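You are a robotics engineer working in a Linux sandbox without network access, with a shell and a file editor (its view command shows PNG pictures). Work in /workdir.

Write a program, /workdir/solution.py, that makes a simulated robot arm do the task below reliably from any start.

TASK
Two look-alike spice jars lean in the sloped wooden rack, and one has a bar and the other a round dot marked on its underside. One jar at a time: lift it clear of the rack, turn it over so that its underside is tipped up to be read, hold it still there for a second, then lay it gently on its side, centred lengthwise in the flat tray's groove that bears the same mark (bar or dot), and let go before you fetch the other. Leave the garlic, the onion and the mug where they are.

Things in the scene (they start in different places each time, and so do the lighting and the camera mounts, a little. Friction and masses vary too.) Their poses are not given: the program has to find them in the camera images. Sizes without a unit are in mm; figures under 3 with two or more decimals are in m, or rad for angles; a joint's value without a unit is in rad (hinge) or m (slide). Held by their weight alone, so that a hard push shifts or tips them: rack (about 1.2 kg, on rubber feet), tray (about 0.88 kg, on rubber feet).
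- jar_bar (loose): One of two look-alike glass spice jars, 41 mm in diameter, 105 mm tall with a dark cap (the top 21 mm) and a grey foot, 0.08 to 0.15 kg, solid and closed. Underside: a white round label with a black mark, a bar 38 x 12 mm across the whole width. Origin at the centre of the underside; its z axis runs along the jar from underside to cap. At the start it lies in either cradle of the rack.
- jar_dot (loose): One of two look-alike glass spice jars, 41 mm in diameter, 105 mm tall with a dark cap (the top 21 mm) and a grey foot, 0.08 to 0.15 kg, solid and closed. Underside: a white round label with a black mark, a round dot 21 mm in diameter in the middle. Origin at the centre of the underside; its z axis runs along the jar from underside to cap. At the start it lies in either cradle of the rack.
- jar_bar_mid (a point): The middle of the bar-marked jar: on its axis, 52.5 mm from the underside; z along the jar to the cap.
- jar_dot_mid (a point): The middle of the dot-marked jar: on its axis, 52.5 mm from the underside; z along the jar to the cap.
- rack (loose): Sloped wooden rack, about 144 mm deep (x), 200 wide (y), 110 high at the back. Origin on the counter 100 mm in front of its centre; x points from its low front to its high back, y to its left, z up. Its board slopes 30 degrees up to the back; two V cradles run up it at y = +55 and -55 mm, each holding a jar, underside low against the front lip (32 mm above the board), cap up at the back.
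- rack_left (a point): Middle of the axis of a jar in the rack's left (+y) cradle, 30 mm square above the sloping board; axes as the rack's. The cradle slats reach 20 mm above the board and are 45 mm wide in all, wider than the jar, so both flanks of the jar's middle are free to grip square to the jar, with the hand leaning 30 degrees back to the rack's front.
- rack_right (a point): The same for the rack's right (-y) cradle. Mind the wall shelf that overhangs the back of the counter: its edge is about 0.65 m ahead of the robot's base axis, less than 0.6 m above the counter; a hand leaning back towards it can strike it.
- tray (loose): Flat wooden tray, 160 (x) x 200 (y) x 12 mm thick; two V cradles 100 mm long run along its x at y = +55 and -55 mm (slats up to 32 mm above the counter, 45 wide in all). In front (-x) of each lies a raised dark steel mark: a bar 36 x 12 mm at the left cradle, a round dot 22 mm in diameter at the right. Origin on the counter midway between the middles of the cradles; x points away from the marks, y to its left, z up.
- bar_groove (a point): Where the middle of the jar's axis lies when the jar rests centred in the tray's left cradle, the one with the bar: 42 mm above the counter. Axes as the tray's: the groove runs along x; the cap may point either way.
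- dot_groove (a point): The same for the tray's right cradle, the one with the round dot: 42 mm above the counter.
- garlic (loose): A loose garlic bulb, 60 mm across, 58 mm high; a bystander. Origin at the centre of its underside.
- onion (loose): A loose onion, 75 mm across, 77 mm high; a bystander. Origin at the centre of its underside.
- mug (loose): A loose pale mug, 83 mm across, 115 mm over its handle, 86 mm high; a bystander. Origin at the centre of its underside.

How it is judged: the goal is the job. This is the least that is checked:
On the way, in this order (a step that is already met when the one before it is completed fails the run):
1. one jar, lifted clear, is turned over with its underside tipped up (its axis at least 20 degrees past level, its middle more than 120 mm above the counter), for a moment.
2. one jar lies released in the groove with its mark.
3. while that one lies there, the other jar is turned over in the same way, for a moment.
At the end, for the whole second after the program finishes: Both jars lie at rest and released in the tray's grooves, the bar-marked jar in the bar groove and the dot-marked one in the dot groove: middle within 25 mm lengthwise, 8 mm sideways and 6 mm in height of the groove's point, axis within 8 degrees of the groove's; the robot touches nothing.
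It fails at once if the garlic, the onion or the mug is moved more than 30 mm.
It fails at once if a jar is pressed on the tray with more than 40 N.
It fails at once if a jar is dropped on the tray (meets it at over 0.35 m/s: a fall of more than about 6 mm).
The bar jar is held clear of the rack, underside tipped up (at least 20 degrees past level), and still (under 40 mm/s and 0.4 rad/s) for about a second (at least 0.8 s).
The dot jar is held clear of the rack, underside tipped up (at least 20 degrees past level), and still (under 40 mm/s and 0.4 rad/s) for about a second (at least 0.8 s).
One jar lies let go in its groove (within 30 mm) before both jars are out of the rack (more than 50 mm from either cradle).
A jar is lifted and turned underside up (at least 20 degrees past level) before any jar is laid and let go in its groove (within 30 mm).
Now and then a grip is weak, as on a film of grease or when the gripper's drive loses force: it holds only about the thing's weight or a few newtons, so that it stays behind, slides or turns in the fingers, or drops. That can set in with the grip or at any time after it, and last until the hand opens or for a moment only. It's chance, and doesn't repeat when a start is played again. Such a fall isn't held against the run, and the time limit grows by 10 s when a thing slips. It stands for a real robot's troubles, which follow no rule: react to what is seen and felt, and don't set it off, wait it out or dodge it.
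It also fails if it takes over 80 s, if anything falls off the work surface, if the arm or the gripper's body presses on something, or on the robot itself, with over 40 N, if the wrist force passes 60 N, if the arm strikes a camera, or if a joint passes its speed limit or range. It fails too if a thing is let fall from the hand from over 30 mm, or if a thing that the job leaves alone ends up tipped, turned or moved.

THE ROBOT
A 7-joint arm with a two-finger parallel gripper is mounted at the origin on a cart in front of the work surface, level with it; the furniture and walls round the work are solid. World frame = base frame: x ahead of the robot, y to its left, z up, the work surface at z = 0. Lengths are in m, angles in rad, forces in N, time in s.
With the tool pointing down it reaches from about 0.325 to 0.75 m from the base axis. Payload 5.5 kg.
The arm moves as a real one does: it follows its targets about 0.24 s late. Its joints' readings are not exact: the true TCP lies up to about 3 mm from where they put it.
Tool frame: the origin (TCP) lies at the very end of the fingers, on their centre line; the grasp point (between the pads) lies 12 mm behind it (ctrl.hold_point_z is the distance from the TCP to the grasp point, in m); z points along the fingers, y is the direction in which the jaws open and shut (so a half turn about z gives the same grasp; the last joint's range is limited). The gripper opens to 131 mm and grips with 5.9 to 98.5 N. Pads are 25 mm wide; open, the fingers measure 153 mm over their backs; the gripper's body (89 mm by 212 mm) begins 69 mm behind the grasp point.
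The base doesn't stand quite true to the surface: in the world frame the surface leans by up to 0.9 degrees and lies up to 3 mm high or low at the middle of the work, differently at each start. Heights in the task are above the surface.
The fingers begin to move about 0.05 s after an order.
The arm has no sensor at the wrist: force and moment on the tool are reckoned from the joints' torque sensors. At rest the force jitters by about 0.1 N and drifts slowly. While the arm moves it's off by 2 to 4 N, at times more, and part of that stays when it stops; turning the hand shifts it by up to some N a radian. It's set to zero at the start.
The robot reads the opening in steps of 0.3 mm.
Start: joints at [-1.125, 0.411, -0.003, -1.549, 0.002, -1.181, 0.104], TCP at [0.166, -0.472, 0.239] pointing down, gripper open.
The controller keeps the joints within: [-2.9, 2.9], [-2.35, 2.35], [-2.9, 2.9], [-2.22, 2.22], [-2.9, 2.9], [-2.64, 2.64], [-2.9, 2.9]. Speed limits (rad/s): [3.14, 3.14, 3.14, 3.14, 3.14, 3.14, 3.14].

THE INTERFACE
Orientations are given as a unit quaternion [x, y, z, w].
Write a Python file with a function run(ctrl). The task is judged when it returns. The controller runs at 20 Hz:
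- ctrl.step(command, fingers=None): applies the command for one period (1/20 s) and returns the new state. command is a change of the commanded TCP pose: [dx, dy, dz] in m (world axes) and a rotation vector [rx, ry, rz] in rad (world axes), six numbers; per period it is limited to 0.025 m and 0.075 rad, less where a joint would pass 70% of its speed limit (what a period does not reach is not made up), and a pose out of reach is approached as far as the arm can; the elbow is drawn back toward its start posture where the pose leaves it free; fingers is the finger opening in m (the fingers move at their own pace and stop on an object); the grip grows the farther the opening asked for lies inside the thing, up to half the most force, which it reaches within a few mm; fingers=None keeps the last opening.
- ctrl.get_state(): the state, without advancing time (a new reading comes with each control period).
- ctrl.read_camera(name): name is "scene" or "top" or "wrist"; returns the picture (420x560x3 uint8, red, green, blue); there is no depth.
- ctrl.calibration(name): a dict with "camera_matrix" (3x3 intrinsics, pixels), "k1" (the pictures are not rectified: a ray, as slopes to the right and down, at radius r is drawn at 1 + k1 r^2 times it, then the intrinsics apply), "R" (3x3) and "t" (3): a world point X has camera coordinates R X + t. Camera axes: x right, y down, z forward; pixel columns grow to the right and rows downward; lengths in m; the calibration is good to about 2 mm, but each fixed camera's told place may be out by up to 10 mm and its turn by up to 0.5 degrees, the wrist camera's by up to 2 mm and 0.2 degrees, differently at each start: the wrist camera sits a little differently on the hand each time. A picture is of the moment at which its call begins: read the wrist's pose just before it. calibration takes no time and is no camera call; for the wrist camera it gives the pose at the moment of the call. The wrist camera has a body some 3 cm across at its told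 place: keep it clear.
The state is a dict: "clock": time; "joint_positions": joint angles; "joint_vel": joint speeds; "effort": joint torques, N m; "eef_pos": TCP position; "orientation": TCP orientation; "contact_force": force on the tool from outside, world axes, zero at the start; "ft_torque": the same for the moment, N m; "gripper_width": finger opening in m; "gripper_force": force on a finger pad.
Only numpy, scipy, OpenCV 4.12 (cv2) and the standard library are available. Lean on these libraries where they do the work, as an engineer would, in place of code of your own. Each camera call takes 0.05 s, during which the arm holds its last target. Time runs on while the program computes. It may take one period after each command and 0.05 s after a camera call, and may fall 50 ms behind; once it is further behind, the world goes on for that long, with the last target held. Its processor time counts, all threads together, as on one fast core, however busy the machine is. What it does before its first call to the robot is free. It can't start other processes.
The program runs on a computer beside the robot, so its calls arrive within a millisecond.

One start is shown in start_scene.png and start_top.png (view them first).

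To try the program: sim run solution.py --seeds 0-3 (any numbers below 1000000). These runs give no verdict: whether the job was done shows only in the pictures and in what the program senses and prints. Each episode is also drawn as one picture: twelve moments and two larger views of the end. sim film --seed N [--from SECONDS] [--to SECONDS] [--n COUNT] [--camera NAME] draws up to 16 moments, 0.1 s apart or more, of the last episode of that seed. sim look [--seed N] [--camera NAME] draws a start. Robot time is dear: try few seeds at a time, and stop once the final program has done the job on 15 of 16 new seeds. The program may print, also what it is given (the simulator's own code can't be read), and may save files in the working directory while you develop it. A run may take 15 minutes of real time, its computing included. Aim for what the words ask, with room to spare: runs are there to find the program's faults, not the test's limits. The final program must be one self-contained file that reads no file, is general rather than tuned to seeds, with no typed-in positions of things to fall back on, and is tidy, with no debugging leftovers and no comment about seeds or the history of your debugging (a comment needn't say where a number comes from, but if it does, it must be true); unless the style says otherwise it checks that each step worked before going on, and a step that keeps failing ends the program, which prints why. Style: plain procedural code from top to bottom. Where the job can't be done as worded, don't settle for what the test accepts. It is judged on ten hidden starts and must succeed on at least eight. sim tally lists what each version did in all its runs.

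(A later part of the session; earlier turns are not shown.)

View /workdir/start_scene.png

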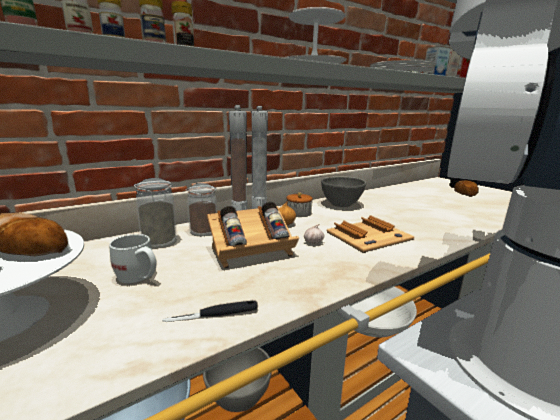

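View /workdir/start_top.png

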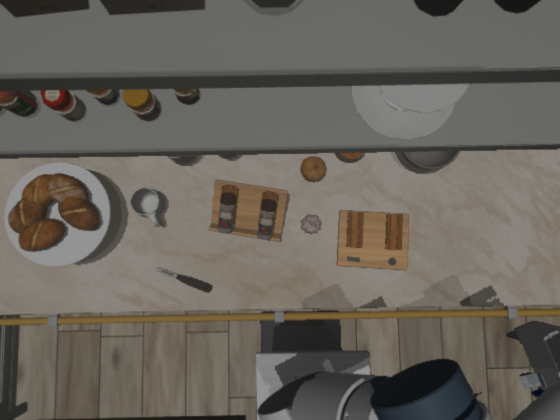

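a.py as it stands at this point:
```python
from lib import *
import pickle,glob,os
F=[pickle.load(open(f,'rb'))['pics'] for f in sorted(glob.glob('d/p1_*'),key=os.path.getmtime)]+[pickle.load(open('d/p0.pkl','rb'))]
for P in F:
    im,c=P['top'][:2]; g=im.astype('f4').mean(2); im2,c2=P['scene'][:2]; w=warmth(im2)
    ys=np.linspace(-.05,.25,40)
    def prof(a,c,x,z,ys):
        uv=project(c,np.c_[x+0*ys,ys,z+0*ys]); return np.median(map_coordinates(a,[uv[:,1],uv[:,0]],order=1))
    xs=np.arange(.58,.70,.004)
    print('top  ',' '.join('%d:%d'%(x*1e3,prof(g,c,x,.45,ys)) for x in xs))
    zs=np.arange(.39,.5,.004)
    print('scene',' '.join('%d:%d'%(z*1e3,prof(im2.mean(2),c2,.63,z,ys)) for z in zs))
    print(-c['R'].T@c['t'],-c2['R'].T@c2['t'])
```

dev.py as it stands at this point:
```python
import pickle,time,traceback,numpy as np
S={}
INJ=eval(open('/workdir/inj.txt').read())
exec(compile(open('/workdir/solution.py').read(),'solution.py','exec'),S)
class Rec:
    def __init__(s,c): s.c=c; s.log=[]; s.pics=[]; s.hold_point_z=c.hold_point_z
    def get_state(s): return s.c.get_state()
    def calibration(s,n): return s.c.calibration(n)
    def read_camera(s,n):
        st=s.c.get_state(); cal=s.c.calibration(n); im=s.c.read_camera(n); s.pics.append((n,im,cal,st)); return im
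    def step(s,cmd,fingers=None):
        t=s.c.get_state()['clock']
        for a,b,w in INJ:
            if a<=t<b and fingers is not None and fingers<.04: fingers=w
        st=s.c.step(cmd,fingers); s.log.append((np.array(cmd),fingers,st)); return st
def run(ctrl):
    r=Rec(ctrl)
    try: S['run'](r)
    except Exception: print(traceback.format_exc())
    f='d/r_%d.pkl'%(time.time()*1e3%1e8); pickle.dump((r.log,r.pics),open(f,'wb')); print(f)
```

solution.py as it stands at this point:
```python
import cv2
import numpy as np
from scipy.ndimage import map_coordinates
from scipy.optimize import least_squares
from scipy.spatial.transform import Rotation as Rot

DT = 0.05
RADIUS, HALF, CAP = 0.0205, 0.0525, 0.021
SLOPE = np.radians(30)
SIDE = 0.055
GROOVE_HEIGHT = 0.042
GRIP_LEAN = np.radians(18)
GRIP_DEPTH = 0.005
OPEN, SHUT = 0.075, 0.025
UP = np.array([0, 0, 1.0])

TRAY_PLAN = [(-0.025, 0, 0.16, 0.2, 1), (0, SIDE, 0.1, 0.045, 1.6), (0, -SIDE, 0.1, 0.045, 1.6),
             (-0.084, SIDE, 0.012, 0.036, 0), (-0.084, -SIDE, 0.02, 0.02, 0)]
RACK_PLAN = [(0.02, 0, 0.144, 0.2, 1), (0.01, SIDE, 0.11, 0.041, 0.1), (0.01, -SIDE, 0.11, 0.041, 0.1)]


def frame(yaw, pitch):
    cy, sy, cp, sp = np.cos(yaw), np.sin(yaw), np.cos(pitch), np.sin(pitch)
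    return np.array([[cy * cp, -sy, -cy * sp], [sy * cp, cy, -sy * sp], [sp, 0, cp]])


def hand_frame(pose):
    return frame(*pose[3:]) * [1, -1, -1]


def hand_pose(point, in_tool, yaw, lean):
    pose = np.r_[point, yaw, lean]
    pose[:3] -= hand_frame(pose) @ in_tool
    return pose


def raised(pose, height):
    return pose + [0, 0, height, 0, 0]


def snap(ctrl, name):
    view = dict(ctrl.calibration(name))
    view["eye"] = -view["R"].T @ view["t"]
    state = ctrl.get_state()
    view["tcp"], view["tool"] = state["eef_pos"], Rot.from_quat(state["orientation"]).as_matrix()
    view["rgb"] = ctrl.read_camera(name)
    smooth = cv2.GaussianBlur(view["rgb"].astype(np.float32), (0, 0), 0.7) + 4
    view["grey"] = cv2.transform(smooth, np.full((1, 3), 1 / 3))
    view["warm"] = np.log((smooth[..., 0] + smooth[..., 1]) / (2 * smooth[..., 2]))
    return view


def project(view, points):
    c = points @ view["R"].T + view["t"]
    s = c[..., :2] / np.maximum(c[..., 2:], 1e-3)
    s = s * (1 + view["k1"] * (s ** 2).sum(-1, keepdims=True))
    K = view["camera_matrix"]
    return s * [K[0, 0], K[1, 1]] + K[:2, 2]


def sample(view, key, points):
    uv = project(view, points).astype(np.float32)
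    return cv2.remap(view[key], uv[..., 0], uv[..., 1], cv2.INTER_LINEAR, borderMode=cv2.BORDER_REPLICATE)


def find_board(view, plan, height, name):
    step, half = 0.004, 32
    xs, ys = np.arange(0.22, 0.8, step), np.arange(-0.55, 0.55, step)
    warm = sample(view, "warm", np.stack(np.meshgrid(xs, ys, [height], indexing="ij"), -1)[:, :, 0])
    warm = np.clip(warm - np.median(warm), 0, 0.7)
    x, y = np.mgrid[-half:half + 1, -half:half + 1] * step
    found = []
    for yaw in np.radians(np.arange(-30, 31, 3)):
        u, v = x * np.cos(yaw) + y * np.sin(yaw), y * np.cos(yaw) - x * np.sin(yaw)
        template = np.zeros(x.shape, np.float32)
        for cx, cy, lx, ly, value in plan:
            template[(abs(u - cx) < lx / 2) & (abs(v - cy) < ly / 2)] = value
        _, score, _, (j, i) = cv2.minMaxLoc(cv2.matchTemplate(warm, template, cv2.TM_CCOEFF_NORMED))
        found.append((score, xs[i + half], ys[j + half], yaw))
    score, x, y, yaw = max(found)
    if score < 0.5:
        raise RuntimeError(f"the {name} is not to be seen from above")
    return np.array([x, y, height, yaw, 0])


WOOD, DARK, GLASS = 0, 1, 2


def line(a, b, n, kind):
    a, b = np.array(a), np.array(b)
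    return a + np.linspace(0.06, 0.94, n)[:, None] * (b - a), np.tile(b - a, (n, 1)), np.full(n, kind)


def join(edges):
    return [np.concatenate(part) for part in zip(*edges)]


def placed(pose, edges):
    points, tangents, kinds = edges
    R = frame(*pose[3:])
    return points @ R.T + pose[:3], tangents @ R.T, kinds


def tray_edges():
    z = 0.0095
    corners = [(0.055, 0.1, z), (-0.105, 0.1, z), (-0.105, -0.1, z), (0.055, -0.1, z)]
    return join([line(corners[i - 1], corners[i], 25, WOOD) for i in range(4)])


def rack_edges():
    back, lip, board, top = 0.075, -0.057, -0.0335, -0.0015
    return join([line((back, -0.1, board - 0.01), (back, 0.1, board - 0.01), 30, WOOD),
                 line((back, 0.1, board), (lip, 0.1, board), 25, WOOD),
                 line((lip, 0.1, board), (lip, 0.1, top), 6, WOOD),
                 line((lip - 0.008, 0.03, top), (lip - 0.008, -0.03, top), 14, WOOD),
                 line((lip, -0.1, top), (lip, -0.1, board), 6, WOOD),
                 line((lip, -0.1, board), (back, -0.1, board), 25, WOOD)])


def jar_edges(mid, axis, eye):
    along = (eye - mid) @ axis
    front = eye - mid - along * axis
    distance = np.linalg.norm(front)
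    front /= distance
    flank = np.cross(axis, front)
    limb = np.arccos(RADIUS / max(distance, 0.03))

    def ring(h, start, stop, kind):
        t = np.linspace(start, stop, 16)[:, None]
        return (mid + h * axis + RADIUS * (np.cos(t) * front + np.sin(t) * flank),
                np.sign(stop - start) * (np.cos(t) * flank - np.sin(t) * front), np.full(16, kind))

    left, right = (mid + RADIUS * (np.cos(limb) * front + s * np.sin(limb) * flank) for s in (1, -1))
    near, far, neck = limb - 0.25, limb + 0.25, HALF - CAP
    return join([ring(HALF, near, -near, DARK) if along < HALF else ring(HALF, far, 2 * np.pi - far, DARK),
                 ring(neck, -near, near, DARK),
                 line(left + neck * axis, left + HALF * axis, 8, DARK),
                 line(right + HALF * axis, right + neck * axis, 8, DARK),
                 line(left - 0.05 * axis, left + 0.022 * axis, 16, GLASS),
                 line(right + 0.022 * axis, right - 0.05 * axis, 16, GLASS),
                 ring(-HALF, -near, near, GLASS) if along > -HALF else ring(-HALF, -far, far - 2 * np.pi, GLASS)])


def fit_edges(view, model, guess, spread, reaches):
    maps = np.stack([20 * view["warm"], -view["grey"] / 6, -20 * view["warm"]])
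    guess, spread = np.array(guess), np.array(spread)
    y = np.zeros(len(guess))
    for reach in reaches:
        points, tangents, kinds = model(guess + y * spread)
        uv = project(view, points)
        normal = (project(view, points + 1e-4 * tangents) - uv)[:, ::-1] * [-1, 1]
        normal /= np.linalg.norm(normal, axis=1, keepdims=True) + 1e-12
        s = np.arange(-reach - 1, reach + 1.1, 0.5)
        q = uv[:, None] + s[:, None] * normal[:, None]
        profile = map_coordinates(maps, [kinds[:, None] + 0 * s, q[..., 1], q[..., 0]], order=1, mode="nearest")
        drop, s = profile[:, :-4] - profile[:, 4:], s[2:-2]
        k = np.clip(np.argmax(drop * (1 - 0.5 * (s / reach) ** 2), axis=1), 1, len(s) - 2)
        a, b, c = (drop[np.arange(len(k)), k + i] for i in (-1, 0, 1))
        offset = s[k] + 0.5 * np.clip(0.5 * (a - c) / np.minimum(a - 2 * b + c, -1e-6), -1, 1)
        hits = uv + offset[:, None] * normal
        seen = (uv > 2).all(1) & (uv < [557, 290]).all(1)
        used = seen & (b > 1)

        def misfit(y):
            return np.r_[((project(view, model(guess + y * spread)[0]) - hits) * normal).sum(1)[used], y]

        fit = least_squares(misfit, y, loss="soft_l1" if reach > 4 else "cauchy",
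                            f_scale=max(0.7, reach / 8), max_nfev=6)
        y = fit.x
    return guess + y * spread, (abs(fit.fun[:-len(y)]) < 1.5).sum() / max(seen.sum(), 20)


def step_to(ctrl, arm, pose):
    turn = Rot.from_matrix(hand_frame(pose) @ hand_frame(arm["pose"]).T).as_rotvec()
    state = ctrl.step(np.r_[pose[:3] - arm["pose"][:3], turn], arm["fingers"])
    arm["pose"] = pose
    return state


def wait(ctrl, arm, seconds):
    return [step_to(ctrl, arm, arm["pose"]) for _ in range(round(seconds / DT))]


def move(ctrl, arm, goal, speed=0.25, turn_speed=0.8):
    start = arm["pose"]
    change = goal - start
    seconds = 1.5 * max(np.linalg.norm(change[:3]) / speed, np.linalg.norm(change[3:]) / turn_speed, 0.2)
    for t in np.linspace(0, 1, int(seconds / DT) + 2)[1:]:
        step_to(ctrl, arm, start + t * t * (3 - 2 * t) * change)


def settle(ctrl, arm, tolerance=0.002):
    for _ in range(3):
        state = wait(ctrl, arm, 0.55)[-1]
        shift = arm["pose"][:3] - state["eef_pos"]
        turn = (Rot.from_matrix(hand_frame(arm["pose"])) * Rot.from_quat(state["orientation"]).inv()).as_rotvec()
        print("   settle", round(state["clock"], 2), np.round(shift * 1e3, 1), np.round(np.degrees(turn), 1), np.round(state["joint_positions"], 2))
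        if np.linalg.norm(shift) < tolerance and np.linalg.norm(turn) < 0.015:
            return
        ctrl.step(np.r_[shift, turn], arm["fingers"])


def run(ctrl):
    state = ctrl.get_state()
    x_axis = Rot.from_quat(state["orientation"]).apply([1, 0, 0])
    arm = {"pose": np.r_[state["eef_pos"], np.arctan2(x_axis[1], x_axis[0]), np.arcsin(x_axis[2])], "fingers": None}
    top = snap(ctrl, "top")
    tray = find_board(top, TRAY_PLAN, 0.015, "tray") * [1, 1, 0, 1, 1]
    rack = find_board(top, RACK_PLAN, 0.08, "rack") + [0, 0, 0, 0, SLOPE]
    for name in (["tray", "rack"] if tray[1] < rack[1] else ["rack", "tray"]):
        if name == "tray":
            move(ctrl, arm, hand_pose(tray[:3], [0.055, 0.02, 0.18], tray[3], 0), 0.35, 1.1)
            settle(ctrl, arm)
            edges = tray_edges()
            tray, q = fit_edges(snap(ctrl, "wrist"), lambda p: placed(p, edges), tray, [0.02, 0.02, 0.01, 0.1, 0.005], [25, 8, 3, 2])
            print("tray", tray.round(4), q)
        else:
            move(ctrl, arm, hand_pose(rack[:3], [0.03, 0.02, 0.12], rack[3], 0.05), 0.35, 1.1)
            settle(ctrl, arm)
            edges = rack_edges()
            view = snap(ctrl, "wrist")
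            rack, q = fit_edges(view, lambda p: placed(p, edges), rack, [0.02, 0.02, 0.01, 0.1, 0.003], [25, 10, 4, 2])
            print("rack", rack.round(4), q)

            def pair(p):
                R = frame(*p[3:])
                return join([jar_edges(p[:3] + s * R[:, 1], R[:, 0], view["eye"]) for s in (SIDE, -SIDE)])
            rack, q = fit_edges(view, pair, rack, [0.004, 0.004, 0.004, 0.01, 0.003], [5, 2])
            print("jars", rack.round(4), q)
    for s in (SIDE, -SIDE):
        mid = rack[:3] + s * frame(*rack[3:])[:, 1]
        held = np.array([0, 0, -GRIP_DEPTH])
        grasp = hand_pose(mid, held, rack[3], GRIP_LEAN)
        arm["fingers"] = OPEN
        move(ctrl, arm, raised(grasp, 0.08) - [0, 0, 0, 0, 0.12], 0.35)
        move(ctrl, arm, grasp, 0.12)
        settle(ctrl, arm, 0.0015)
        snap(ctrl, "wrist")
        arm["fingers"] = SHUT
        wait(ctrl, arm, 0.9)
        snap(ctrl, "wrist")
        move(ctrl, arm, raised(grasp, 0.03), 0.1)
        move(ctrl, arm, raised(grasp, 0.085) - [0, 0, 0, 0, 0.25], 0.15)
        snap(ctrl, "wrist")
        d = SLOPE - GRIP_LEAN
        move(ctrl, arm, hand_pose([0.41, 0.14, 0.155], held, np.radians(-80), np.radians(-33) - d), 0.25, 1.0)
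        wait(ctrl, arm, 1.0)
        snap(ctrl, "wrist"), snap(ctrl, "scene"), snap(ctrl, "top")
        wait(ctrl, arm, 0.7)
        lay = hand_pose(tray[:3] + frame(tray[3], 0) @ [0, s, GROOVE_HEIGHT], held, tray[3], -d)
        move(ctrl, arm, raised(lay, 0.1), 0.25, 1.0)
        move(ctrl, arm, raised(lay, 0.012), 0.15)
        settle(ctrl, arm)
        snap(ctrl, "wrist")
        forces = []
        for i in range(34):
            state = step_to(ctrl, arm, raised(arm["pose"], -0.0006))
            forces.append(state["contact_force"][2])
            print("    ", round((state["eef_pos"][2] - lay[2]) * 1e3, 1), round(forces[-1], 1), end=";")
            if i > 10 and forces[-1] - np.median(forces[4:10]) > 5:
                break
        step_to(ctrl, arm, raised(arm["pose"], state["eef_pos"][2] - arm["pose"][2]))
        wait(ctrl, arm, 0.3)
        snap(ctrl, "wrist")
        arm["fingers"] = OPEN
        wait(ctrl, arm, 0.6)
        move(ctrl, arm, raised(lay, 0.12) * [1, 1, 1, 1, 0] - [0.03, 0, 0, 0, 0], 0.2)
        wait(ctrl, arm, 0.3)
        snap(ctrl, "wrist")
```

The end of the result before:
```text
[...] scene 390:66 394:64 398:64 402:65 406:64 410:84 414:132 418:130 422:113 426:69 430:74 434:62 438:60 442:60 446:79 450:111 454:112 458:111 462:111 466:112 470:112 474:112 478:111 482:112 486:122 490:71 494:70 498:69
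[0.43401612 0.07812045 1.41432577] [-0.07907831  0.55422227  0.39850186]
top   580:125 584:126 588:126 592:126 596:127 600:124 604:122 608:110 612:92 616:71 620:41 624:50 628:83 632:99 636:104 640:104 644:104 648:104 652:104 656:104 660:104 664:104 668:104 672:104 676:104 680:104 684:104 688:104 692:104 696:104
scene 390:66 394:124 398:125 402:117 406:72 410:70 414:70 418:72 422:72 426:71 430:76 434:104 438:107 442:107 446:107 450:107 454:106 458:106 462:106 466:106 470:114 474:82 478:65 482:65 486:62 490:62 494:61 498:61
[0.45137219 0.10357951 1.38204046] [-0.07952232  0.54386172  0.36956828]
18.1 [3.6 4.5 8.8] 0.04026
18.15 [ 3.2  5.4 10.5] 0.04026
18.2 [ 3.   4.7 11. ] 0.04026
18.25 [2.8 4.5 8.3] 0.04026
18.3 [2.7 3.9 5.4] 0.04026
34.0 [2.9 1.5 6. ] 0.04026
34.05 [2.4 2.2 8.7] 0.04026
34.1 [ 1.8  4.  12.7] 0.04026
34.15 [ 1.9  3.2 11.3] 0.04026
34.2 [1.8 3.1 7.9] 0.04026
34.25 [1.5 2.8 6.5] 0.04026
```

```bash
cd /workdir; cat > solution.py <<'E'
"""Sort two spice jars from a sloped rack into a tray by the marks on their undersides.

A pose is [x, y, z, yaw, pitch]: the place of a frame and the heading and rise of its x axis.
A jar's x axis runs from its middle to its cap; the hand's x axis is the tool's.
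A grip is [x, y, z, angle]: the jar's middle in the tool frame, and the jar's pitch less the hand's.
"""
import cv2
import numpy as np
from scipy.ndimage import map_coordinates, minimum_filter
from scipy.optimize import least_squares
from scipy.spatial.transform import Rotation as Rot

DT = 0.05

# Jars, rack and tray.
RADIUS, HALF, CAP = 0.0205, 0.0525, 0.021
RACK_SLOPE = np.radians(30)
SIDE = 0.055
GROOVE_SIDE = {"bar": SIDE, "dot": -SIDE}
GROOVE_HEIGHT = 0.042
# Looks from above, as rectangles: centre x, y, size x, y, warmth of colour.
TRAY_PLAN = [(-0.025, 0, 0.16, 0.2, 1), (0, SIDE, 0.1, 0.045, 1.6), (0, -SIDE, 0.1, 0.045, 1.6),
             (-0.084, SIDE, 0.012, 0.036, 0), (-0.084, -SIDE, 0.02, 0.02, 0)]
RACK_PLAN = [(0.02, 0, 0.144, 0.2, 1), (0.01, SIDE, 0.11, 0.041, 0.1), (0.01, -SIDE, 0.11, 0.041, 0.1)]

# The arm: the wrist must stay short of the wall shelf and outside the elbow's fold.
WRIST_TO_TCP = 0.384
SHOULDER = np.array([0, 0, 0.355])
WRIST_MAX_X, WRIST_MIN_REACH = 0.535, 0.375

# Handling.
OPEN, SHUT = 0.075, 0.025
GRIP_DEPTH = 0.005          # fingertips past the jar's axis; the slats begin at 10 mm
FIRM = 25.0                 # pad force of a sound grip, at least
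CARRY_HEIGHT, SHOW_HEIGHT = 0.10, 0.148
SHOW_YAW = np.radians(-85)  # underside to the left, hand leaning along the shelf and not into it
ATTEMPTS = 4

# Kinds of edge: wood against the counter, the cap against anything, glass against anything.
WOOD, DARK, GLASS = 0, 1, 2


# ---------------------------------------------------------------- geometry

def frame(pose):
    cy, sy, cp, sp = np.cos(pose[3]), np.sin(pose[3]), np.cos(pose[4]), np.sin(pose[4])
    return np.array([[cy * cp, -sy, -cy * sp], [sy * cp, cy, -sy * sp], [sp, 0, cp]])


def shifted(pose, offset):
    """The pose moved along its own axes."""
    return np.r_[pose[:3] + frame(pose) @ offset, pose[3:]]


def raised(pose, height):
    return pose + [0, 0, height, 0, 0]


def tool_frame(hand):
    return frame(hand) * [1, -1, -1]


def hand_for(pose, grip):
    """The hand's pose that has a thing at `pose` when it sits at `grip` in the tool frame."""
    hand = pose - [0, 0, 0, 0, grip[3]]
    hand[:3] -= tool_frame(hand) @ grip[:3]
    return hand


def wrist_excess(hand):
    """How far the wrist would be outside its room; negative inside."""
    wrist = hand[:3] + WRIST_TO_TCP * frame(hand)[:, 2]
    return max(wrist[0] - WRIST_MAX_X, WRIST_MIN_REACH - np.linalg.norm(wrist - SHOULDER))


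def workable_yaw(pose):
    """The nearest heading that the last joint can give the hand there."""
    bearing = np.arctan2(pose[1], pose[0])
    return bearing + np.clip((pose[3] - bearing + np.pi) % (2 * np.pi) - np.pi, -2.7, 2.7)


# ---------------------------------------------------------------- pictures

def snap(ctrl, name):
    view = dict(ctrl.calibration(name))
    state = ctrl.get_state()
    view["eye"] = -view["R"].T @ view["t"]
    view["tcp"], view["tool"] = state["eef_pos"], Rot.from_quat(state["orientation"]).as_matrix()
    rgb = cv2.GaussianBlur(ctrl.read_camera(name).astype(np.float32), (0, 0), 0.7) + 4
    view["grey"] = cv2.transform(rgb, np.full((1, 3), 1 / 3))
    # Yellow over blue tells wood from counter and glass, in light and in shadow alike.
    view["warm"] = np.log((rgb[..., 0] + rgb[..., 1]) / (2 * rgb[..., 2]))
    return view


def project(view, points):
    c = points @ view["R"].T + view["t"]
    s = c[..., :2] / np.maximum(c[..., 2:], 1e-3)
    s = s * (1 + view["k1"] * (s ** 2).sum(-1, keepdims=True))
    K = view["camera_matrix"]
    return s * [K[0, 0], K[1, 1]] + K[:2, 2]


def in_sight(uv):
    """Inside the wrist picture and above the gripper's body, which fills its lower part."""
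    return (uv > 2).all(-1) & (uv < [557, 290]).all(-1)


def sample(view, key, points):
    uv = project(view, points).astype(np.float32)
    return cv2.remap(view[key], uv[..., 0], uv[..., 1], cv2.INTER_LINEAR, borderMode=cv2.BORDER_REPLICATE)


def counter_grid(step, height):
    x, y = np.mgrid[0.22:0.8:step, -0.6:0.6:step]
    return np.dstack([x, y, np.full_like(x, height)])


def find_board(view, plan, height, name):
    """Rough pose of the rack or the tray, by matching its plan to the view from above."""
    step, half = 0.004, 32
    grid = counter_grid(step, height)
    warm = sample(view, "warm", grid)
    warm = np.clip(warm - np.median(warm), 0, 0.7)
    x, y = np.mgrid[-half:half + 1, -half:half + 1] * step
    matches = []
    for yaw in np.radians(np.arange(-30, 31, 3)):
        u, v = x * np.cos(yaw) + y * np.sin(yaw), y * np.cos(yaw) - x * np.sin(yaw)
        template = np.zeros(x.shape, np.float32)
        for cx, cy, lx, ly, value in plan:
            template[(abs(u - cx) < lx / 2) & (abs(v - cy) < ly / 2)] = value
        _, score, _, (j, i) = cv2.minMaxLoc(cv2.matchTemplate(warm, template, cv2.TM_CCOEFF_NORMED))
        matches.append((score, *grid[i + half, j + half], yaw, 0))
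    score, *pose = max(matches)
    if score < 0.5:
        raise RuntimeError(f"the {name} is not to be seen from above")
    return np.array(pose)


def mark_scores(view, jar):
    """How well the jar's underside matches the bar and the dot, each from -1 to 1."""
    R = frame(jar)
    a, b = np.mgrid[-44:45, -44:45][..., None] * 0.001
    patch = sample(view, "grey", jar[:3] - HALF * R[:, 0] + a * R[:, 1] + b * R[:, 2])
    x, y = np.mgrid[-18:19, -18:19]
    label = (np.hypot(x, y) < 17).astype(np.float32)

    def match(white):
        template = cv2.GaussianBlur(white.astype(np.float32), (0, 0), 2)
        return np.nan_to_num(cv2.matchTemplate(patch, template, cv2.TM_CCOEFF_NORMED, mask=label), posinf=0).max()

    bar = max(match(abs(x * np.cos(t) + y * np.sin(t)) > 6) for t in np.radians(np.arange(0, 180, 15)))
    return bar, match(np.hypot(x, y) > 10.5)


# ---------------------------------------------------------------- outlines and their fit
# An outline is (points, tangents, kinds); seen from the camera it runs anticlockwise round the thing.

def line(a, b, n, kind):
    a, b = np.array(a), np.array(b)
    return a + np.linspace(0.06, 0.94, n)[:, None] * (b - a), np.tile(b - a, (n, 1)), np.full(n, kind)


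def join(outlines):
    return [np.concatenate(part) for part in zip(*outlines)]


def placed(pose, outline):
    points, tangents, kinds = outline
    return points @ frame(pose).T + pose[:3], tangents @ frame(pose).T, kinds


def tray_outline():
    z = 0.0095  # the rounded edge shows a little below the top face
    corners = [(0.055, 0.1, z), (-0.105, 0.1, z), (-0.105, -0.1, z), (0.055, -0.1, z)]
    return join([line(corners[i - 1], corners[i], 25, WOOD) for i in range(4)])


def rack_outline():
    """About the point midway between the jars' middles, x up the slope."""
    back, lip, board, top = 0.075, -0.057, -0.0335, -0.0015
    return join([line((back, -0.1, board - 0.01), (back, 0.1, board - 0.01), 30, WOOD),
                 line((back, 0.1, board), (lip, 0.1, board), 25, WOOD),
                 line((lip, 0.1, board), (lip, 0.1, top), 6, WOOD),
                 line((lip - 0.008, 0.03, top), (lip - 0.008, -0.03, top), 14, WOOD),
                 line((lip, -0.1, top), (lip, -0.1, board), 6, WOOD),
                 line((lip, -0.1, board), (back, -0.1, board), 25, WOOD)])


def cylinder_outline(mid, axis, eye, whole):
    """The outline of a jar's cap, or of the whole jar, as seen from `eye`."""
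    along = (eye - mid) @ axis
    front = eye - mid - along * axis
    distance = np.linalg.norm(front)
    front /= distance
    flank = np.cross(axis, front)
    limb = np.arccos(RADIUS / max(distance, 0.03))

    def ring(h, start, stop, kind):
        t = np.linspace(start, stop, 16)[:, None]
        return (mid + h * axis + RADIUS * (np.cos(t) * front + np.sin(t) * flank),
                np.sign(stop - start) * (np.cos(t) * flank - np.sin(t) * front), np.full(16, kind))

    one, other = (mid + RADIUS * (np.cos(limb) * front + s * np.sin(limb) * flank) for s in (1, -1))
    near, far, neck = limb - 0.25, limb + 0.25, HALF - CAP
    parts = [ring(HALF, near, -near, DARK) if along < HALF else ring(HALF, -far + 2 * np.pi, far, DARK),
             ring(neck, -near, near, DARK),
             line(one + neck * axis, one + HALF * axis, 8, DARK),
             line(other + HALF * axis, other + neck * axis, 8, DARK)]
    if along >= HALF:
        parts[0] = ring(HALF, far, 2 * np.pi - far, DARK)
    if whole:
        parts += [line(one - 0.05 * axis, one + 0.022 * axis, 16, GLASS),
                  line(other + 0.022 * axis, other - 0.05 * axis, 16, GLASS),
                  ring(-HALF, -near, near, GLASS) if along > -HALF else ring(-HALF, -far, far - 2 * np.pi, GLASS)]
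    return join(parts)


def jar_outline(jar, view):
    return cylinder_outline(jar[:3], frame(jar)[:, 0], view["eye"], True)


def held_outline(grip, view):
    axis = view["tool"] @ [np.cos(grip[3]), 0, -np.sin(grip[3])]
    return cylinder_outline(view["tcp"] + view["tool"] @ grip[:3], axis, view["eye"], False)


def find_edges(view, outline, reach):
    """Look up to `reach` pixels across the outline: edge pixels, normals, strengths and visibility."""
    points, tangents, kinds = outline
    uv = project(view, points)
    normal = (project(view, points + 1e-4 * tangents) - uv)[:, ::-1] * [-1, 1]
    normal /= np.linalg.norm(normal, axis=1, keepdims=True) + 1e-12
    s = np.arange(-reach - 1, reach + 1.1, 0.5)
    pixels = (uv[:, None] + s[:, None] * normal[:, None]).transpose(2, 0, 1)[::-1]
    warm, grey = (map_coordinates(view[key], pixels, order=1, mode="nearest") for key in ("warm", "grey"))
    warmer, lighter, s = 20 * (warm[:, 4:] - warm[:, :-4]), (grey[:, 4:] - grey[:, :-4]) / 6, s[2:-2]
    strength = np.choose(kinds[:, None], [-warmer, lighter, np.hypot(np.maximum(warmer, 0), lighter / 2)])
    k = np.clip(np.argmax(strength * (1 - 0.5 * (s / reach) ** 2), axis=1), 1, len(s) - 2)
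    a, b, c = (strength[np.arange(len(k)), k + i] for i in (-1, 0, 1))
    offset = s[k] + 0.5 * np.clip(0.5 * (a - c) / np.minimum(a - 2 * b + c, -1e-6), -1, 1)
    return uv + offset[:, None] * normal, normal, b, in_sight(uv)


def fit_outline(views, model, guess, spread, reaches):
    """Fit model(parameters, view) to wrist views; gives the parameters and the share of outline met."""
    guess, spread = np.array(guess), np.array(spread)
    y = np.zeros(len(guess))
    for reach in reaches:
        hits, normals, strengths, seen = join([find_edges(v, model(guess + y * spread, v), reach) for v in views])
        used = seen & (strengths > 1)

        def misfit(y):
            uv = np.vstack([project(v, model(guess + y * spread, v)[0]) for v in views])
            return np.r_[((uv - hits) * normals).sum(1)[used], y]

        fit = least_squares(misfit, y, loss="soft_l1" if reach > 4 else "cauchy",
                            f_scale=max(0.7, reach / 8), max_nfev=5)
        y = fit.x
    return guess + y * spread, (abs(fit.fun[:-len(y)]) < 1.5).sum() / max(seen.sum(), 0.6 * len(seen))


def likeliest(view, model, guesses, reach, count):
    """The guesses whose outlines have the most edge near them, the weakest parts counting most."""
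    def support(guess):
        _, _, strengths, seen = find_edges(view, model(guess, view), reach)
        return (np.sqrt(np.clip(strengths, 0, 8)) * seen).mean()
    return sorted(guesses, key=support, reverse=True)[:count]


def spot_jar(view, surface, other):
    """Rough pose of a jar, not the one at `other`, lying anywhere in a wrist view; or None."""
    grid = counter_grid(0.003, surface + 0.03)
    dark = cv2.GaussianBlur(np.log(sample(view, "grey", grid)), (0, 0), 2.5)
    spots = (dark == minimum_filter(dark, 9)) & in_sight(project(view, grid)) & (dark < np.median(dark) - 0.5)
    guesses = []
    for cap in grid[spots][np.argsort(dark[spots])[:8]]:
        guesses += [shifted(np.r_[cap, yaw, 0], [CAP / 2 - HALF, 0, 0]) for yaw in np.radians(np.arange(0, 360, 15))]
    fits = [fit_outline([view], jar_outline, guess, [0.02, 0.02, 0.02, 0.2, 0.2], [7, 4, 2])
            for guess in likeliest(view, jar_outline, guesses, 5, 8)]
    fits = [(met, jar) for jar, met in fits if met > 0.7 and np.linalg.norm(jar[:2] - other[:2]) > 0.03]
    return max(fits, key=lambda fit: fit[0])[1] if fits else None


# ---------------------------------------------------------------- motion
# `arm` holds the commanded "pose" and "fingers", and the "grip" while a jar is held.

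def step_to(ctrl, arm, pose):
    turn = Rot.from_matrix(frame(pose) @ frame(arm["pose"]).T).as_rotvec()
    state = ctrl.step(np.r_[pose[:3] - arm["pose"][:3], turn], arm["fingers"])
    arm["pose"] = pose
    return state


def wait(ctrl, arm, seconds):
    for _ in range(round(seconds / DT)):
        state = step_to(ctrl, arm, arm["pose"])
    return state


def jar_in_fingers(state):
    return abs(state["gripper_width"] - 2 * RADIUS) < 0.003


def move(ctrl, arm, goal, speed=0.3, turn_speed=1.2):
    """Move smoothly to the goal; stops short and gives False if a held jar leaves the fingers."""
    start = arm["pose"]
    change = goal - start
    seconds = 1.5 * max(np.linalg.norm(change[:3]) / speed, np.linalg.norm(change[3:]) / turn_speed, 0.2)
    for t in np.linspace(0, 1, int(seconds / DT) + 2)[1:]:
        state = step_to(ctrl, arm, start + t * t * (3 - 2 * t) * change)
        if np.linalg.norm(state["contact_force"]) > 30:
            stop_pushing(ctrl, arm, state)
            raise RuntimeError("the hand has run into something")
        if arm["grip"] is not None and state["gripper_width"] < 2 * RADIUS - 0.005:
            return False
    return True


def stop_pushing(ctrl, arm, state):
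    """Take back the way by which the command is ahead of the arm."""
    while np.linalg.norm(lead := arm["pose"][:3] - state["eef_pos"]) > 1e-6:
        step_to(ctrl, arm, arm["pose"] - np.r_[lead * min(1, 0.02 / np.linalg.norm(lead)), 0, 0])


def settle(ctrl, arm):
    """Let the arm come to rest and make up what it is short of its commanded pose."""
    for _ in range(4):
        state = wait(ctrl, arm, 0.5)
        shift = arm["pose"][:3] - state["eef_pos"]
        turn = (Rot.from_matrix(tool_frame(arm["pose"])) * Rot.from_quat(state["orientation"]).inv()).as_rotvec()
        if np.linalg.norm(shift) < 0.002 and np.linalg.norm(turn) < 0.015:
            return
        ctrl.step(np.r_[shift, turn], arm["fingers"])
    if np.linalg.norm(shift) > 0.005:
        raise RuntimeError("the arm does not reach its pose")


def feel_down(ctrl, arm, expected, beyond, speed):
    """Lower the hand until it touches; gives the touch's height over `expected`, or None for no touch."""
    forces = []
    while arm["pose"][2] > expected - beyond:
        state = step_to(ctrl, arm, raised(arm["pose"], -min(speed * DT, arm["pose"][2] - expected + beyond + 1e-6)))
        forces.append(state["contact_force"][2])
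        gap = state["eef_pos"][2] - expected
        # The reckoned force wanders by some newtons, so a touch that is not due needs more proof.
        if forces[-1] - np.median(forces[-12:]) > (4 if gap < 0.005 else 8):
            step_to(ctrl, arm, raised(arm["pose"], state["eef_pos"][2] - arm["pose"][2]))
            return gap
    return None


# ---------------------------------------------------------------- looking

def look_down_at(ctrl, arm, pose, distance, sideways=0.0):
    """A wrist view with `pose` well inside it, from `distance` ahead of the fingertips."""
    hand = hand_for(np.r_[pose[:3], workable_yaw(pose), 0], [0.045, 0.02 + sideways, distance, 0])
    hand[0] = min(hand[0], WRIST_MAX_X)
    hand[:2] *= max(1, 0.35 / np.linalg.norm(hand[:2]))
    move(ctrl, arm, hand, 0.35)
    settle(ctrl, arm)
    return snap(ctrl, "wrist")


def measure_board(ctrl, arm, rough, outline, distance, name):
    for sideways in (0, 0.03, -0.03):
        view = look_down_at(ctrl, arm, rough, distance, sideways)
        pose, met = fit_outline([view], lambda p, _: placed(p, outline), rough,
                                [0.02, 0.02, 0.01, 0.1, 0.003], [25, 10, 4, 2])
        if met > 0.7:
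            return pose, view
    raise RuntimeError(f"the {name}'s outline does not fit the wrist camera's picture")


def measure_tray(ctrl, arm, rough):
    return measure_board(ctrl, arm, rough, tray_outline(), 0.18, "tray")[0]


def measure_rack(ctrl, arm, rough):
    """The pose midway between the two jars."""
    def both_jars(pose, view):
        return join([jar_outline(shifted(pose, [0, side, 0]), view) for side in (SIDE, -SIDE)])

    rack, view = measure_board(ctrl, arm, rough, rack_outline(), 0.125, "rack")
    rack, met = fit_outline([view], both_jars, rack, [0.004, 0.004, 0.002, 0.01, 0.003], [4, 2])
    if met < 0.6:
        raise RuntimeError("the rack does not hold two jars")
    return rack


def jar_lies_at(view, pose):
    """The jar's measured pose if one lies about at `pose`, else None."""
    jar, met = fit_outline([view], jar_outline, pose, [0.008, 0.002, 0.001, 0.02, 0.01], [8, 3, 2])
    offset = frame(pose).T @ (jar[:3] - pose[:3])
    print("   lies", (offset * 1e3).round(1), np.degrees(jar[3:] - pose[3:]).round(1), round(met, 2))
    good = met > 0.7 and (abs(offset) < [0.012, 0.004, 0.004]).all() and (abs(jar[3:] - pose[3:]) < 0.07).all()
    return jar if good else None


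def find_jar(ctrl, arm, last, surface, other):
    """Find a jar that has got away, searching outward from its last known pose."""
    for sideways in (0, 0, 0.25, -0.25):
        centre = np.array([np.clip(last[0], 0.42, 0.5), np.clip(last[1] + sideways, -0.4, 0.4), surface, 0, 0])
        jar = spot_jar(look_down_at(ctrl, arm, centre, 0.26), surface, other)
        if jar is None:
            continue
        distance = max(0.1, 0.17 - jar[2])
        views = [look_down_at(ctrl, arm, jar, distance, side) for side in (-0.04, 0.04)]
        jar, met = fit_outline(views, jar_outline, jar, [0.02, 0.02, 0.02, 0.2, 0.2], [14, 7, 3, 2])
        print("   found", jar.round(4), round(met, 2))
        if met > 0.7:
            return jar
        last = jar
    raise RuntimeError("a jar has got away and is not to be found lying at rest on the counter")


def grip_is_sound(ctrl, arm):
    """Measure the jar's place in the fingers anew; False if it has slipped much or the grip is slack."""
    state = ctrl.get_state()
    if not jar_in_fingers(state):
        return False
    view, before = snap(ctrl, "wrist"), arm["grip"]
    spread = np.array([0.004, 0.002, 0.002, 0.05])
    grip, met = fit_outline([view], held_outline, before, spread, [4, 2])
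    if met < 0.7:
        guesses = [np.array([x, before[1], -0.003, before[3] + turn])
                   for x in np.arange(-0.03, 0.041, 0.005) for turn in np.radians(np.arange(-60, 61, 10))]
        grip, met = max((fit_outline([view], held_outline, guess, spread * [2, 1, 2, 3], [10, 4, 2])
                         for guess in likeliest(view, held_outline, guesses, 7, 4)), key=lambda fit: fit[1])
    print("   grip", round(state["clock"], 1), (grip * [1e3, 1e3, 1e3, 57.3]).round(1), round(met, 2), round(state["gripper_force"], 1))
    if met < 0.6:
        return False
    arm["grip"] = grip
    return (state["gripper_force"] > FIRM and abs(grip[0]) < 0.015 and -0.011 < grip[2] < -0.001
            and abs(grip[3] - arm["first grip"][3]) < np.radians(10))


# ---------------------------------------------------------------- handling

def carry(ctrl, arm, jar, speed=0.2, turn_speed=1.0):
    """Bring the held jar to a pose, and check the grip there."""
    return move(ctrl, arm, hand_for(jar, arm["grip"]), speed, turn_speed) and grip_is_sound(ctrl, arm)


def held_pose(arm):
    hand, grip = arm["pose"], arm["grip"]
    return np.r_[hand[:3] + tool_frame(hand) @ grip[:3], hand[3], hand[4] + grip[3]]


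def let_go(ctrl, arm):
    """Open the hand and draw it straight up."""
    arm["grip"], arm["fingers"] = None, OPEN
    if wait(ctrl, arm, 0.5)["gripper_width"] < 0.055:
        raise RuntimeError("the hand does not open")
    move(ctrl, arm, raised(arm["pose"], 0.05), 0.15)


def pick(ctrl, arm, jar, creep):
    """Grip a jar by its middle, feeling the way for the last `creep` metres, and lift it clear."""
    if abs(jar[4]) > np.radians(50):
        raise RuntimeError("a jar has come to stand on end, where the hand cannot take it")
    jar = np.r_[jar[:3], workable_yaw(jar), jar[4]]
    grips = [np.array([0, 0, -GRIP_DEPTH, angle]) for angle in np.radians(np.arange(-20, 21))]
    grip = min(grips, key=lambda g: 100 * max(wrist_excess(hand_for(jar, g)), 0) + abs(g[3]))
    hand = hand_for(jar, grip)
    if wrist_excess(hand) > 0.03:
        raise RuntimeError("a jar lies out of the arm's reach")
    arm["fingers"] = OPEN
    move(ctrl, arm, raised(hand, 0.075), 0.35)
    move(ctrl, arm, raised(hand, creep), 0.15)
    settle(ctrl, arm)
    blocked = feel_down(ctrl, arm, hand[2], 0, 0.02)
    if blocked is not None and blocked > 0.004:
        print("something is in the fingers' way")
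        return False
    wait(ctrl, arm, 0.25)
    arm["fingers"] = SHUT
    state = wait(ctrl, arm, 0.7)
    if not jar_in_fingers(state) or state["gripper_force"] < FIRM:
        print("the fingers have no firm hold")
        return False
    arm["grip"] = arm["first grip"] = grip
    return carry(ctrl, arm, raised(jar, 0.045), 0.08)


def show_underside(ctrl, arm, spot):
    """Tip the underside up over `spot`, hold it still and read it; None if the grip fails."""
    for tilt, yaw in np.radians([(35, 0), (45, 10), (45, -15)]):
        shown = raised(spot, SHOW_HEIGHT) + [0, 0, 0, yaw, -tilt]
        if not carry(ctrl, arm, shown):
            return None
        before = arm["grip"]
        wait(ctrl, arm, 1.0)
        scores = [mark_scores(snap(ctrl, name), held_pose(arm)) for name in ("scene", "top")]
        wait(ctrl, arm, 0.7)
        if not grip_is_sound(ctrl, arm):
            return None
        print("   marks", np.round(scores, 2).tolist())
        still = abs(arm["grip"][3] - before[3]) < np.radians(4)
        for bar, dot in scores:
            if still and max(bar, dot) > 0.8 and abs(bar - dot) > 0.15:
                return "bar" if bar > dot else "dot"
    raise RuntimeError("the mark on the underside cannot be read")


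def lay(ctrl, arm, place):
    """Lower the held jar until it rests at `place`, and let go; False if it does not come to rest there."""
    for _ in range(3):
        hand = hand_for(place, arm["grip"])
        if wrist_excess(hand) > 0.025 or not move(ctrl, arm, raised(hand, 0.013), 0.12, 0.8):
            return False
        settle(ctrl, arm)
        grip_is_sound(ctrl, arm)
        if (abs(hand_for(place, arm["grip"]) - hand) < [0.004, 0.004, 0.005, 1, 0.04]).all():
            break
    gap = feel_down(ctrl, arm, hand[2], 0.012, 0.011)
    print("   touch", gap)
    if gap is None or gap > 0.007:
        return False
    wait(ctrl, arm, 0.2)
    let_go(ctrl, arm)
    return True


def deliver(ctrl, arm, jar, spot, tray):
    """Take the lifted jar to be read, if it has not been, and to its groove; False if that goes wrong.

    It travels low and along its own axis, so that it would not roll far if it fell.
    """
    here = held_pose(arm)
    if jar["mark"] is None:
        if not carry(ctrl, arm, np.r_[spot[:2], max(here[2], spot[2] + CARRY_HEIGHT), here[3], 0]):
            return False
        jar["mark"] = show_underside(ctrl, arm, spot)
        if jar["mark"] is None:
            return False
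        print(f"the jar bears the {jar['mark']}")
        if jar["mark"] == jar["other"]["mark"]:
            raise RuntimeError("both jars were read as bearing the same mark")
    groove = groove_pose(tray, jar["mark"])
    here = held_pose(arm)
    route = [np.r_[here[:2], spot[2] + CARRY_HEIGHT, here[3], 0],
             np.r_[spot[0], groove[1], spot[2] + CARRY_HEIGHT, spot[3], 0],
             raised(groove, CARRY_HEIGHT - GROOVE_HEIGHT)]
    return all(carry(ctrl, arm, pose, 0.25, 1.2) for pose in route) and lay(ctrl, arm, groove)


def groove_pose(tray, mark):
    return shifted(tray, [0, GROOVE_SIDE[mark], GROOVE_HEIGHT])


def put_aside(ctrl, arm, spot):
    """Set a badly held jar down on the free counter at `spot`, to be gripped afresh."""
    here = held_pose(arm)
    height = max(here[2], spot[2] + CARRY_HEIGHT)
    route = [np.r_[here[:2], height, here[3:]], np.r_[spot[:2], height, spot[3], 0]]
    return (all(move(ctrl, arm, hand_for(pose, arm["grip"]), 0.2, 1.0) for pose in route)
            and lay(ctrl, arm, raised(spot, RADIUS)))


def sort_jar(ctrl, arm, jar, spot, tray):
    """Get one jar into its groove, starting over from wherever it is when something goes wrong."""
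    creep = 0.012
    for _ in range(ATTEMPTS):
        if jar["lost"]:
            jar["pose"] = find_jar(ctrl, arm, jar["pose"], tray[2], jar["other"]["pose"])
            creep = 0.04
        jar["lost"] = True
        if pick(ctrl, arm, jar["pose"], creep) and deliver(ctrl, arm, jar, spot, tray):
            jar["pose"] = groove_pose(tray, jar["mark"])
            view = look_down_at(ctrl, arm, raised(tray, GROOVE_HEIGHT), 0.13)
            if jar_lies_at(view, jar["pose"]) is not None:
                jar["lost"] = False
                return view
            print("the jar does not lie well in its groove")
            continue
        if arm["grip"] is not None and jar_in_fingers(ctrl.get_state()):
            print("the jar is not held or placed well: setting it down for a new grip")
            if put_aside(ctrl, arm, spot):
                jar["pose"] = raised(spot, RADIUS)
                continue
            if jar_in_fingers(ctrl.get_state()):
                raise RuntimeError("a badly held jar cannot be set down")
        if arm["grip"] is not None:
            print("the jar has slipped out of the fingers")
            jar["pose"] = held_pose(arm)
        let_go(ctrl, arm)
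    raise RuntimeError(f"a jar is not in its groove after {ATTEMPTS} attempts")


def sort_jars(ctrl):
    state = ctrl.get_state()
    x_axis = Rot.from_quat(state["orientation"]).apply([1, 0, 0])
    arm = {"pose": np.r_[state["eef_pos"], np.arctan2(x_axis[1], x_axis[0]), np.arcsin(x_axis[2])],
           "fingers": None, "grip": None}

    # Find the tray and the rack from above, then measure them from close by, the right one first.
    top = snap(ctrl, "top")
    tray = raised(find_board(top, TRAY_PLAN, 0.015, "tray"), -0.015)
    rack = find_board(top, RACK_PLAN, 0.08, "rack") + [0, 0, 0, 0, RACK_SLOPE]
    if tray[1] < rack[1]:
        tray, rack = measure_tray(ctrl, arm, tray), measure_rack(ctrl, arm, rack)
    else:
        rack, tray = measure_rack(ctrl, arm, rack), measure_tray(ctrl, arm, tray)
    print("  ", tray.round(4), rack.round(4))

    # Jars are turned over, or set down in need, on the free counter in front of the rack.
    spot = np.array([rack[0] - 0.14, rack[1], tray[2], SHOW_YAW, 0])
    first, second = ({"pose": shifted(rack, [0, side, 0]), "mark": None, "lost": False} for side in (SIDE, -SIDE))
    first["other"], second["other"] = second, first

    sort_jar(ctrl, arm, first, spot, tray)
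    view = sort_jar(ctrl, arm, second, spot, tray)
    if jar_lies_at(view, first["pose"]) is None:
        print("the first jar has been knocked out of place")
        first["lost"] = True
        sort_jar(ctrl, arm, first, spot, tray)


def run(ctrl):
    try:
        sort_jars(ctrl)
        print("both jars lie in their grooves")
    except RuntimeError as reason:
        print(f"stopped: {reason}")
E
python3 - <<'E'
s=open('/workdir/solution.py').read()
s=s.replace("ring(HALF, -far + 2 * np.pi, far, DARK)","ring(HALF, far, 2 * np.pi - far, DARK)").replace("""    if along >= HALF:
        parts[0] = ring(HALF, far, 2 * np.pi - far, DARK)
""","")
open('/workdir/solution.py','w').write(s)
E
echo "[]" > inj.txt; sim run dev.py --seeds 20-23
```

```text
seed 20: ran (51.5 s)
  peaks (forces smoothed over 0.04 s; joint_speed as a share of its limit): {'wrist_N': 20.85, 'joint_speed': 0.39}
  printed:
       [ 0.4519  0.1835 -0.0035  0.1917  0.0014] [ 0.5343 -0.21    0.0848  0.0063  0.5259]
       grip 10.4 [-0.6 -0.  -4.7 -0.6] 1.0 49.2
       grip 11.6 [-0.8 -0.1 -3.7 -0.4] 1.0 49.2
       grip 14.1 [-0.7 -0.1 -3.5 -0.4] 1.0 49.2
       grip 15.9 [-0.7 -0.1 -3.5 -0.3] 1.0 49.2
       marks [[0.9800000190734863, 0.6800000071525574], [0.9599999785423279, 0.6700000166893005]]
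    the jar bears the bar
       grip 16.8 [-0.8 -0.1 -3.4 -0.2] 1.0 49.2
       grip 19.6 [-0.7 -0.1 -3.3 -0.2] 1.0 49.2
       grip 21.7 [-0.8 -0.  -3.1 -0.2] 1.0 49.2
       grip 22.9 [-0.5  0.  -3.8  0.1] 1.0 49.2
       touch -0.0016069954453859711
       lies [0.9 0.5 0.1] [ 0.3 -0.1] 0.98
       grip 33.5 [ 1.   0.  -5.4 -0.4] 1.0 49.2
       grip 34.8 [ 0.9 -0.2 -4.7 -0.3] 1.0 49.2
       grip 37.2 [ 1.  -0.1 -4.7 -0.3] 0.98 49.2
       grip 39.1 [ 1.1 -0.2 -4.9 -0.4] 0.98 49.2
       marks [[0.699999988079071, 0.9900000095367432], [0.6200000047683716, 0.9700000286102295]]
    the jar bears the dot
       grip 40.0 [ 0.9 -0.1 -4.6 -0.2] 1.0 49.2
       grip 42.0 [ 1.  -0.1 -4.5 -0.1] 1.0 49.2
       grip 44.2 [ 0.9 -0.1 -4.6 -0.2] 1.0 49.2
       grip 46.5 [ 1.  -0.  -5.2 -0.4] 1.0 49.2
       touch 0.0013972398419834844
       lies [0.1 0.  0.1] [-0.3 -1.5] 0.97
       lies [0.9 0.5 0.1] [ 0.4 -0.1] 0.98
    both jars lie in their grooves
    d/r_18753593.pkl
seed 21: ran (47.95 s, 0.05 s of it while the program computed)
  peaks (forces smoothed over 0.04 s; joint_speed as a share of its limit): {'wrist_N': 13.5, 'joint_speed': 0.51}
  printed:
       [ 4.694e-01 -1.624e-01  1.000e-03 -1.590e-01 -1.000e-04] [ 0.5549  0.1793  0.0828 -0.1678  0.5082]
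       grip 9.3 [-1.1  0.1 -3.3 -0.5] 1.0 49.2
       grip 10.6 [-1.2 -0.  -2.8 -0.6] 1.0 49.2
       grip 12.8 [-1.1  0.  -2.4 -0.4] 1.0 49.2
       grip 14.7 [-1.1  0.  -2.1 -0.4] 1.0 49.2
       marks [[0.9800000190734863, 0.5400000214576721], [0.9599999785423279, 0.6700000166893005]]
    the jar bears the bar
       grip 15.6 [-1.1  0.1 -2.6 -0.4] 1.0 49.2
       grip 17.4 [-1.1  0.1 -2.7 -0.3] 1.0 49.2
       grip 19.1 [-1.1 -0.1 -3.  -0.5] 1.0 49.2
       grip 21.4 [-1.   0.2 -4.1 -0.8] 1.0 49.2
       touch 0.0014500966860546902
       lies [ 0.7  1.4 -0.2] [ 0.5 -2.5] 0.99
       grip 30.4 [-1.8  0.1 -4.1 -0.4] 1.0 49.2
       grip 31.5 [-2.   0.  -4.1 -0.9] 1.0 49.2
       grip 33.8 [-1.8  0.1 -3.8 -0.6] 1.0 49.2
       grip 35.6 [-1.8  0.1 -3.7 -0.6] 0.98 49.2
       marks [[0.9100000262260437, 0.9900000095367432], [0.7599999904632568, 0.9399999976158142]]
    the jar bears the dot
       grip 36.5 [-1.8  0.1 -4.  -0.7] 1.0 49.2
       grip 38.9 [-1.8  0.1 -4.  -0.6] 1.0 49.2
       grip 40.6 [-1.8  0.  -4.1 -0.6] 1.0 49.2
       grip 42.9 [-1.8  0.  -4.3 -0.6] 1.0 49.2
       touch 0.0020554318651434533
       lies [ 0.2  0.3 -0.7] [-0.4 -3. ] 0.96
       lies [ 0.7  1.5 -0.3] [ 0.5 -2.6] 0.99
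    both jars lie in their grooves
    d/r_18749484.pkl
seed 22: ran (49.45 s)
  peaks (forces smoothed over 0.04 s; joint_speed as a share of its limit): {'wrist_N': 14.82, 'joint_speed': 0.38}
  printed:
       [ 0.4561  0.1687 -0.0054  0.1333  0.    ] [ 0.5376 -0.1566  0.0787  0.06    0.509 ]
       grip 10.6 [ 1.3  0.4 -5.1  0.7] 1.0 49.3
       grip 11.8 [ 1.2  0.2 -4.3  0.8] 1.0 49.2
       grip 14.3 [ 1.2  0.2 -3.4  1.1] 1.0 49.3
       grip 16.2 [ 1.1  0.2 -3.3  0.9] 0.98 49.3
       marks [[0.7099999785423279, 0.9900000095367432], [0.6000000238418579, 0.9800000190734863]]
    the jar bears the dot
       grip 17.1 [ 1.1  0.2 -3.4  1. ] 1.0 49.2
       grip 18.8 [ 1.1  0.2 -3.5  1.1] 1.0 49.3
       grip 20.9 [ 1.1  0.2 -3.8  1. ] 1.0 49.2
       grip 23.1 [ 1.4  0.7 -5.8  0.5] 1.0 49.2
       touch 0.0009224774972492397
       lies [ 1.  -0.2 -0.7] [-0.4 -2.2] 0.94
       grip 32.2 [ 1.   0.4 -5.1 -0.1] 0.98 49.2
       grip 33.5 [ 1.   0.2 -4.4 -0.1] 1.0 49.3
       grip 36.0 [ 1.1  0.2 -4.  -0.1] 1.0 49.2
       grip 37.9 [ 1.   0.2 -3.8 -0.2] 1.0 49.3
       marks [[0.9900000095367432, 0.6000000238418579], [0.9800000190734863, 0.6499999761581421]]
    the jar bears the bar
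       grip 38.8 [ 0.9  0.2 -3.8 -0. ] 1.0 49.2
       grip 41.1 [ 1.   0.2 -3.9  0.1] 1.0 49.3
       grip 43.2 [ 1.   0.2 -4.2  0.1] 1.0 49.2
       grip 44.4 [ 1.6  0.4 -4.8  1. ] 0.98 49.3
       touch -0.00011334196835896537
       lies [ 1.2  0.4 -0.6] [ 0.3 -1.1] 0.96
       lies [ 1.  -0.2 -0.8] [-0.6 -2.4] 0.97
    both jars lie in their grooves
    d/r_18756881.pkl
seed 23: ran (48.95 s)
  peaks (forces smoothed over 0.04 s; joint_speed as a share of its limit): {'wrist_N': 17.76, 'joint_speed': 0.51}
  printed:
       [ 0.4693 -0.169   0.0018 -0.1183  0.0009] [ 0.5475  0.1822  0.0838 -0.1591  0.52  ]
       grip 9.9 [-0.8  0.9 -5.6 -0.9] 0.98 49.2
       grip 11.2 [-1.2  0.2 -2.6 -0.5] 1.0 49.2
       grip 13.4 [-1.1  0.2 -2.3 -0.3] 1.0 49.2
       grip 15.2 [-1.2  0.2 -2.2 -0.3] 1.0 49.2
       marks [[0.6700000166893005, 0.9900000095367432], [0.7300000190734863, 0.949999988079071]]
    the jar bears the dot
       grip 16.1 [-1.2  0.2 -2.3 -0.3] 1.0 49.2
       grip 18.6 [-1.2  0.2 -2.5 -0.3] 1.0 49.2
       grip 20.4 [-1.2  0.2 -2.6 -0.4] 1.0 49.2
       grip 22.6 [-1.2  0.3 -3.1 -0.5] 1.0 49.2
       touch 0.0020071095093639607
       lies [-0.5  0.  -0.2] [-0.6 -2.8] 0.95
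       grip 31.2 [ 1.1  0.7 -5.7 -0.3] 0.94 27.1
       grip 32.4 [ 0.8  0.3 -3.9 -0.3] 1.0 27.1
       grip 34.6 [ 0.9  0.3 -3.4  0. ] 1.0 27.1
       grip 36.5 [ 0.9  0.3 -3.1  0.2] 1.0 27.1
       marks [[0.9800000190734863, 0.5], [0.9700000286102295, 0.6100000143051147]]
    the jar bears the bar
       grip 37.3 [ 0.8  0.3 -2.9  0.2] 1.0 27.1
       grip 39.1 [ 0.8  0.3 -3.3  0.2] 1.0 27.1
       grip 41.0 [ 0.8  0.3 -3.5  0.1] 1.0 27.1
       grip 43.2 [ 1.   0.6 -5.  -0.3] 1.0 27.1
       touch -0.006917002344454588
       lies [ 0.1  0.9 -0.2] [ 0.4 -2.1] 0.98
       lies [-0.5  0.  -0.2] [-0.6 -2.7] 0.99
    both jars lie in their grooves
    d/r_18765247.pkl
seed 20 drawn, picture: /workdir/pics/film_10_20.png
seed 21 drawn, picture: /workdir/pics/film_10_21.png
seed 22 drawn, picture: /workdir/pics/film_10_22.png
seed 23 drawn, picture: /workdir/pics/film_10_23.png
4 run
```

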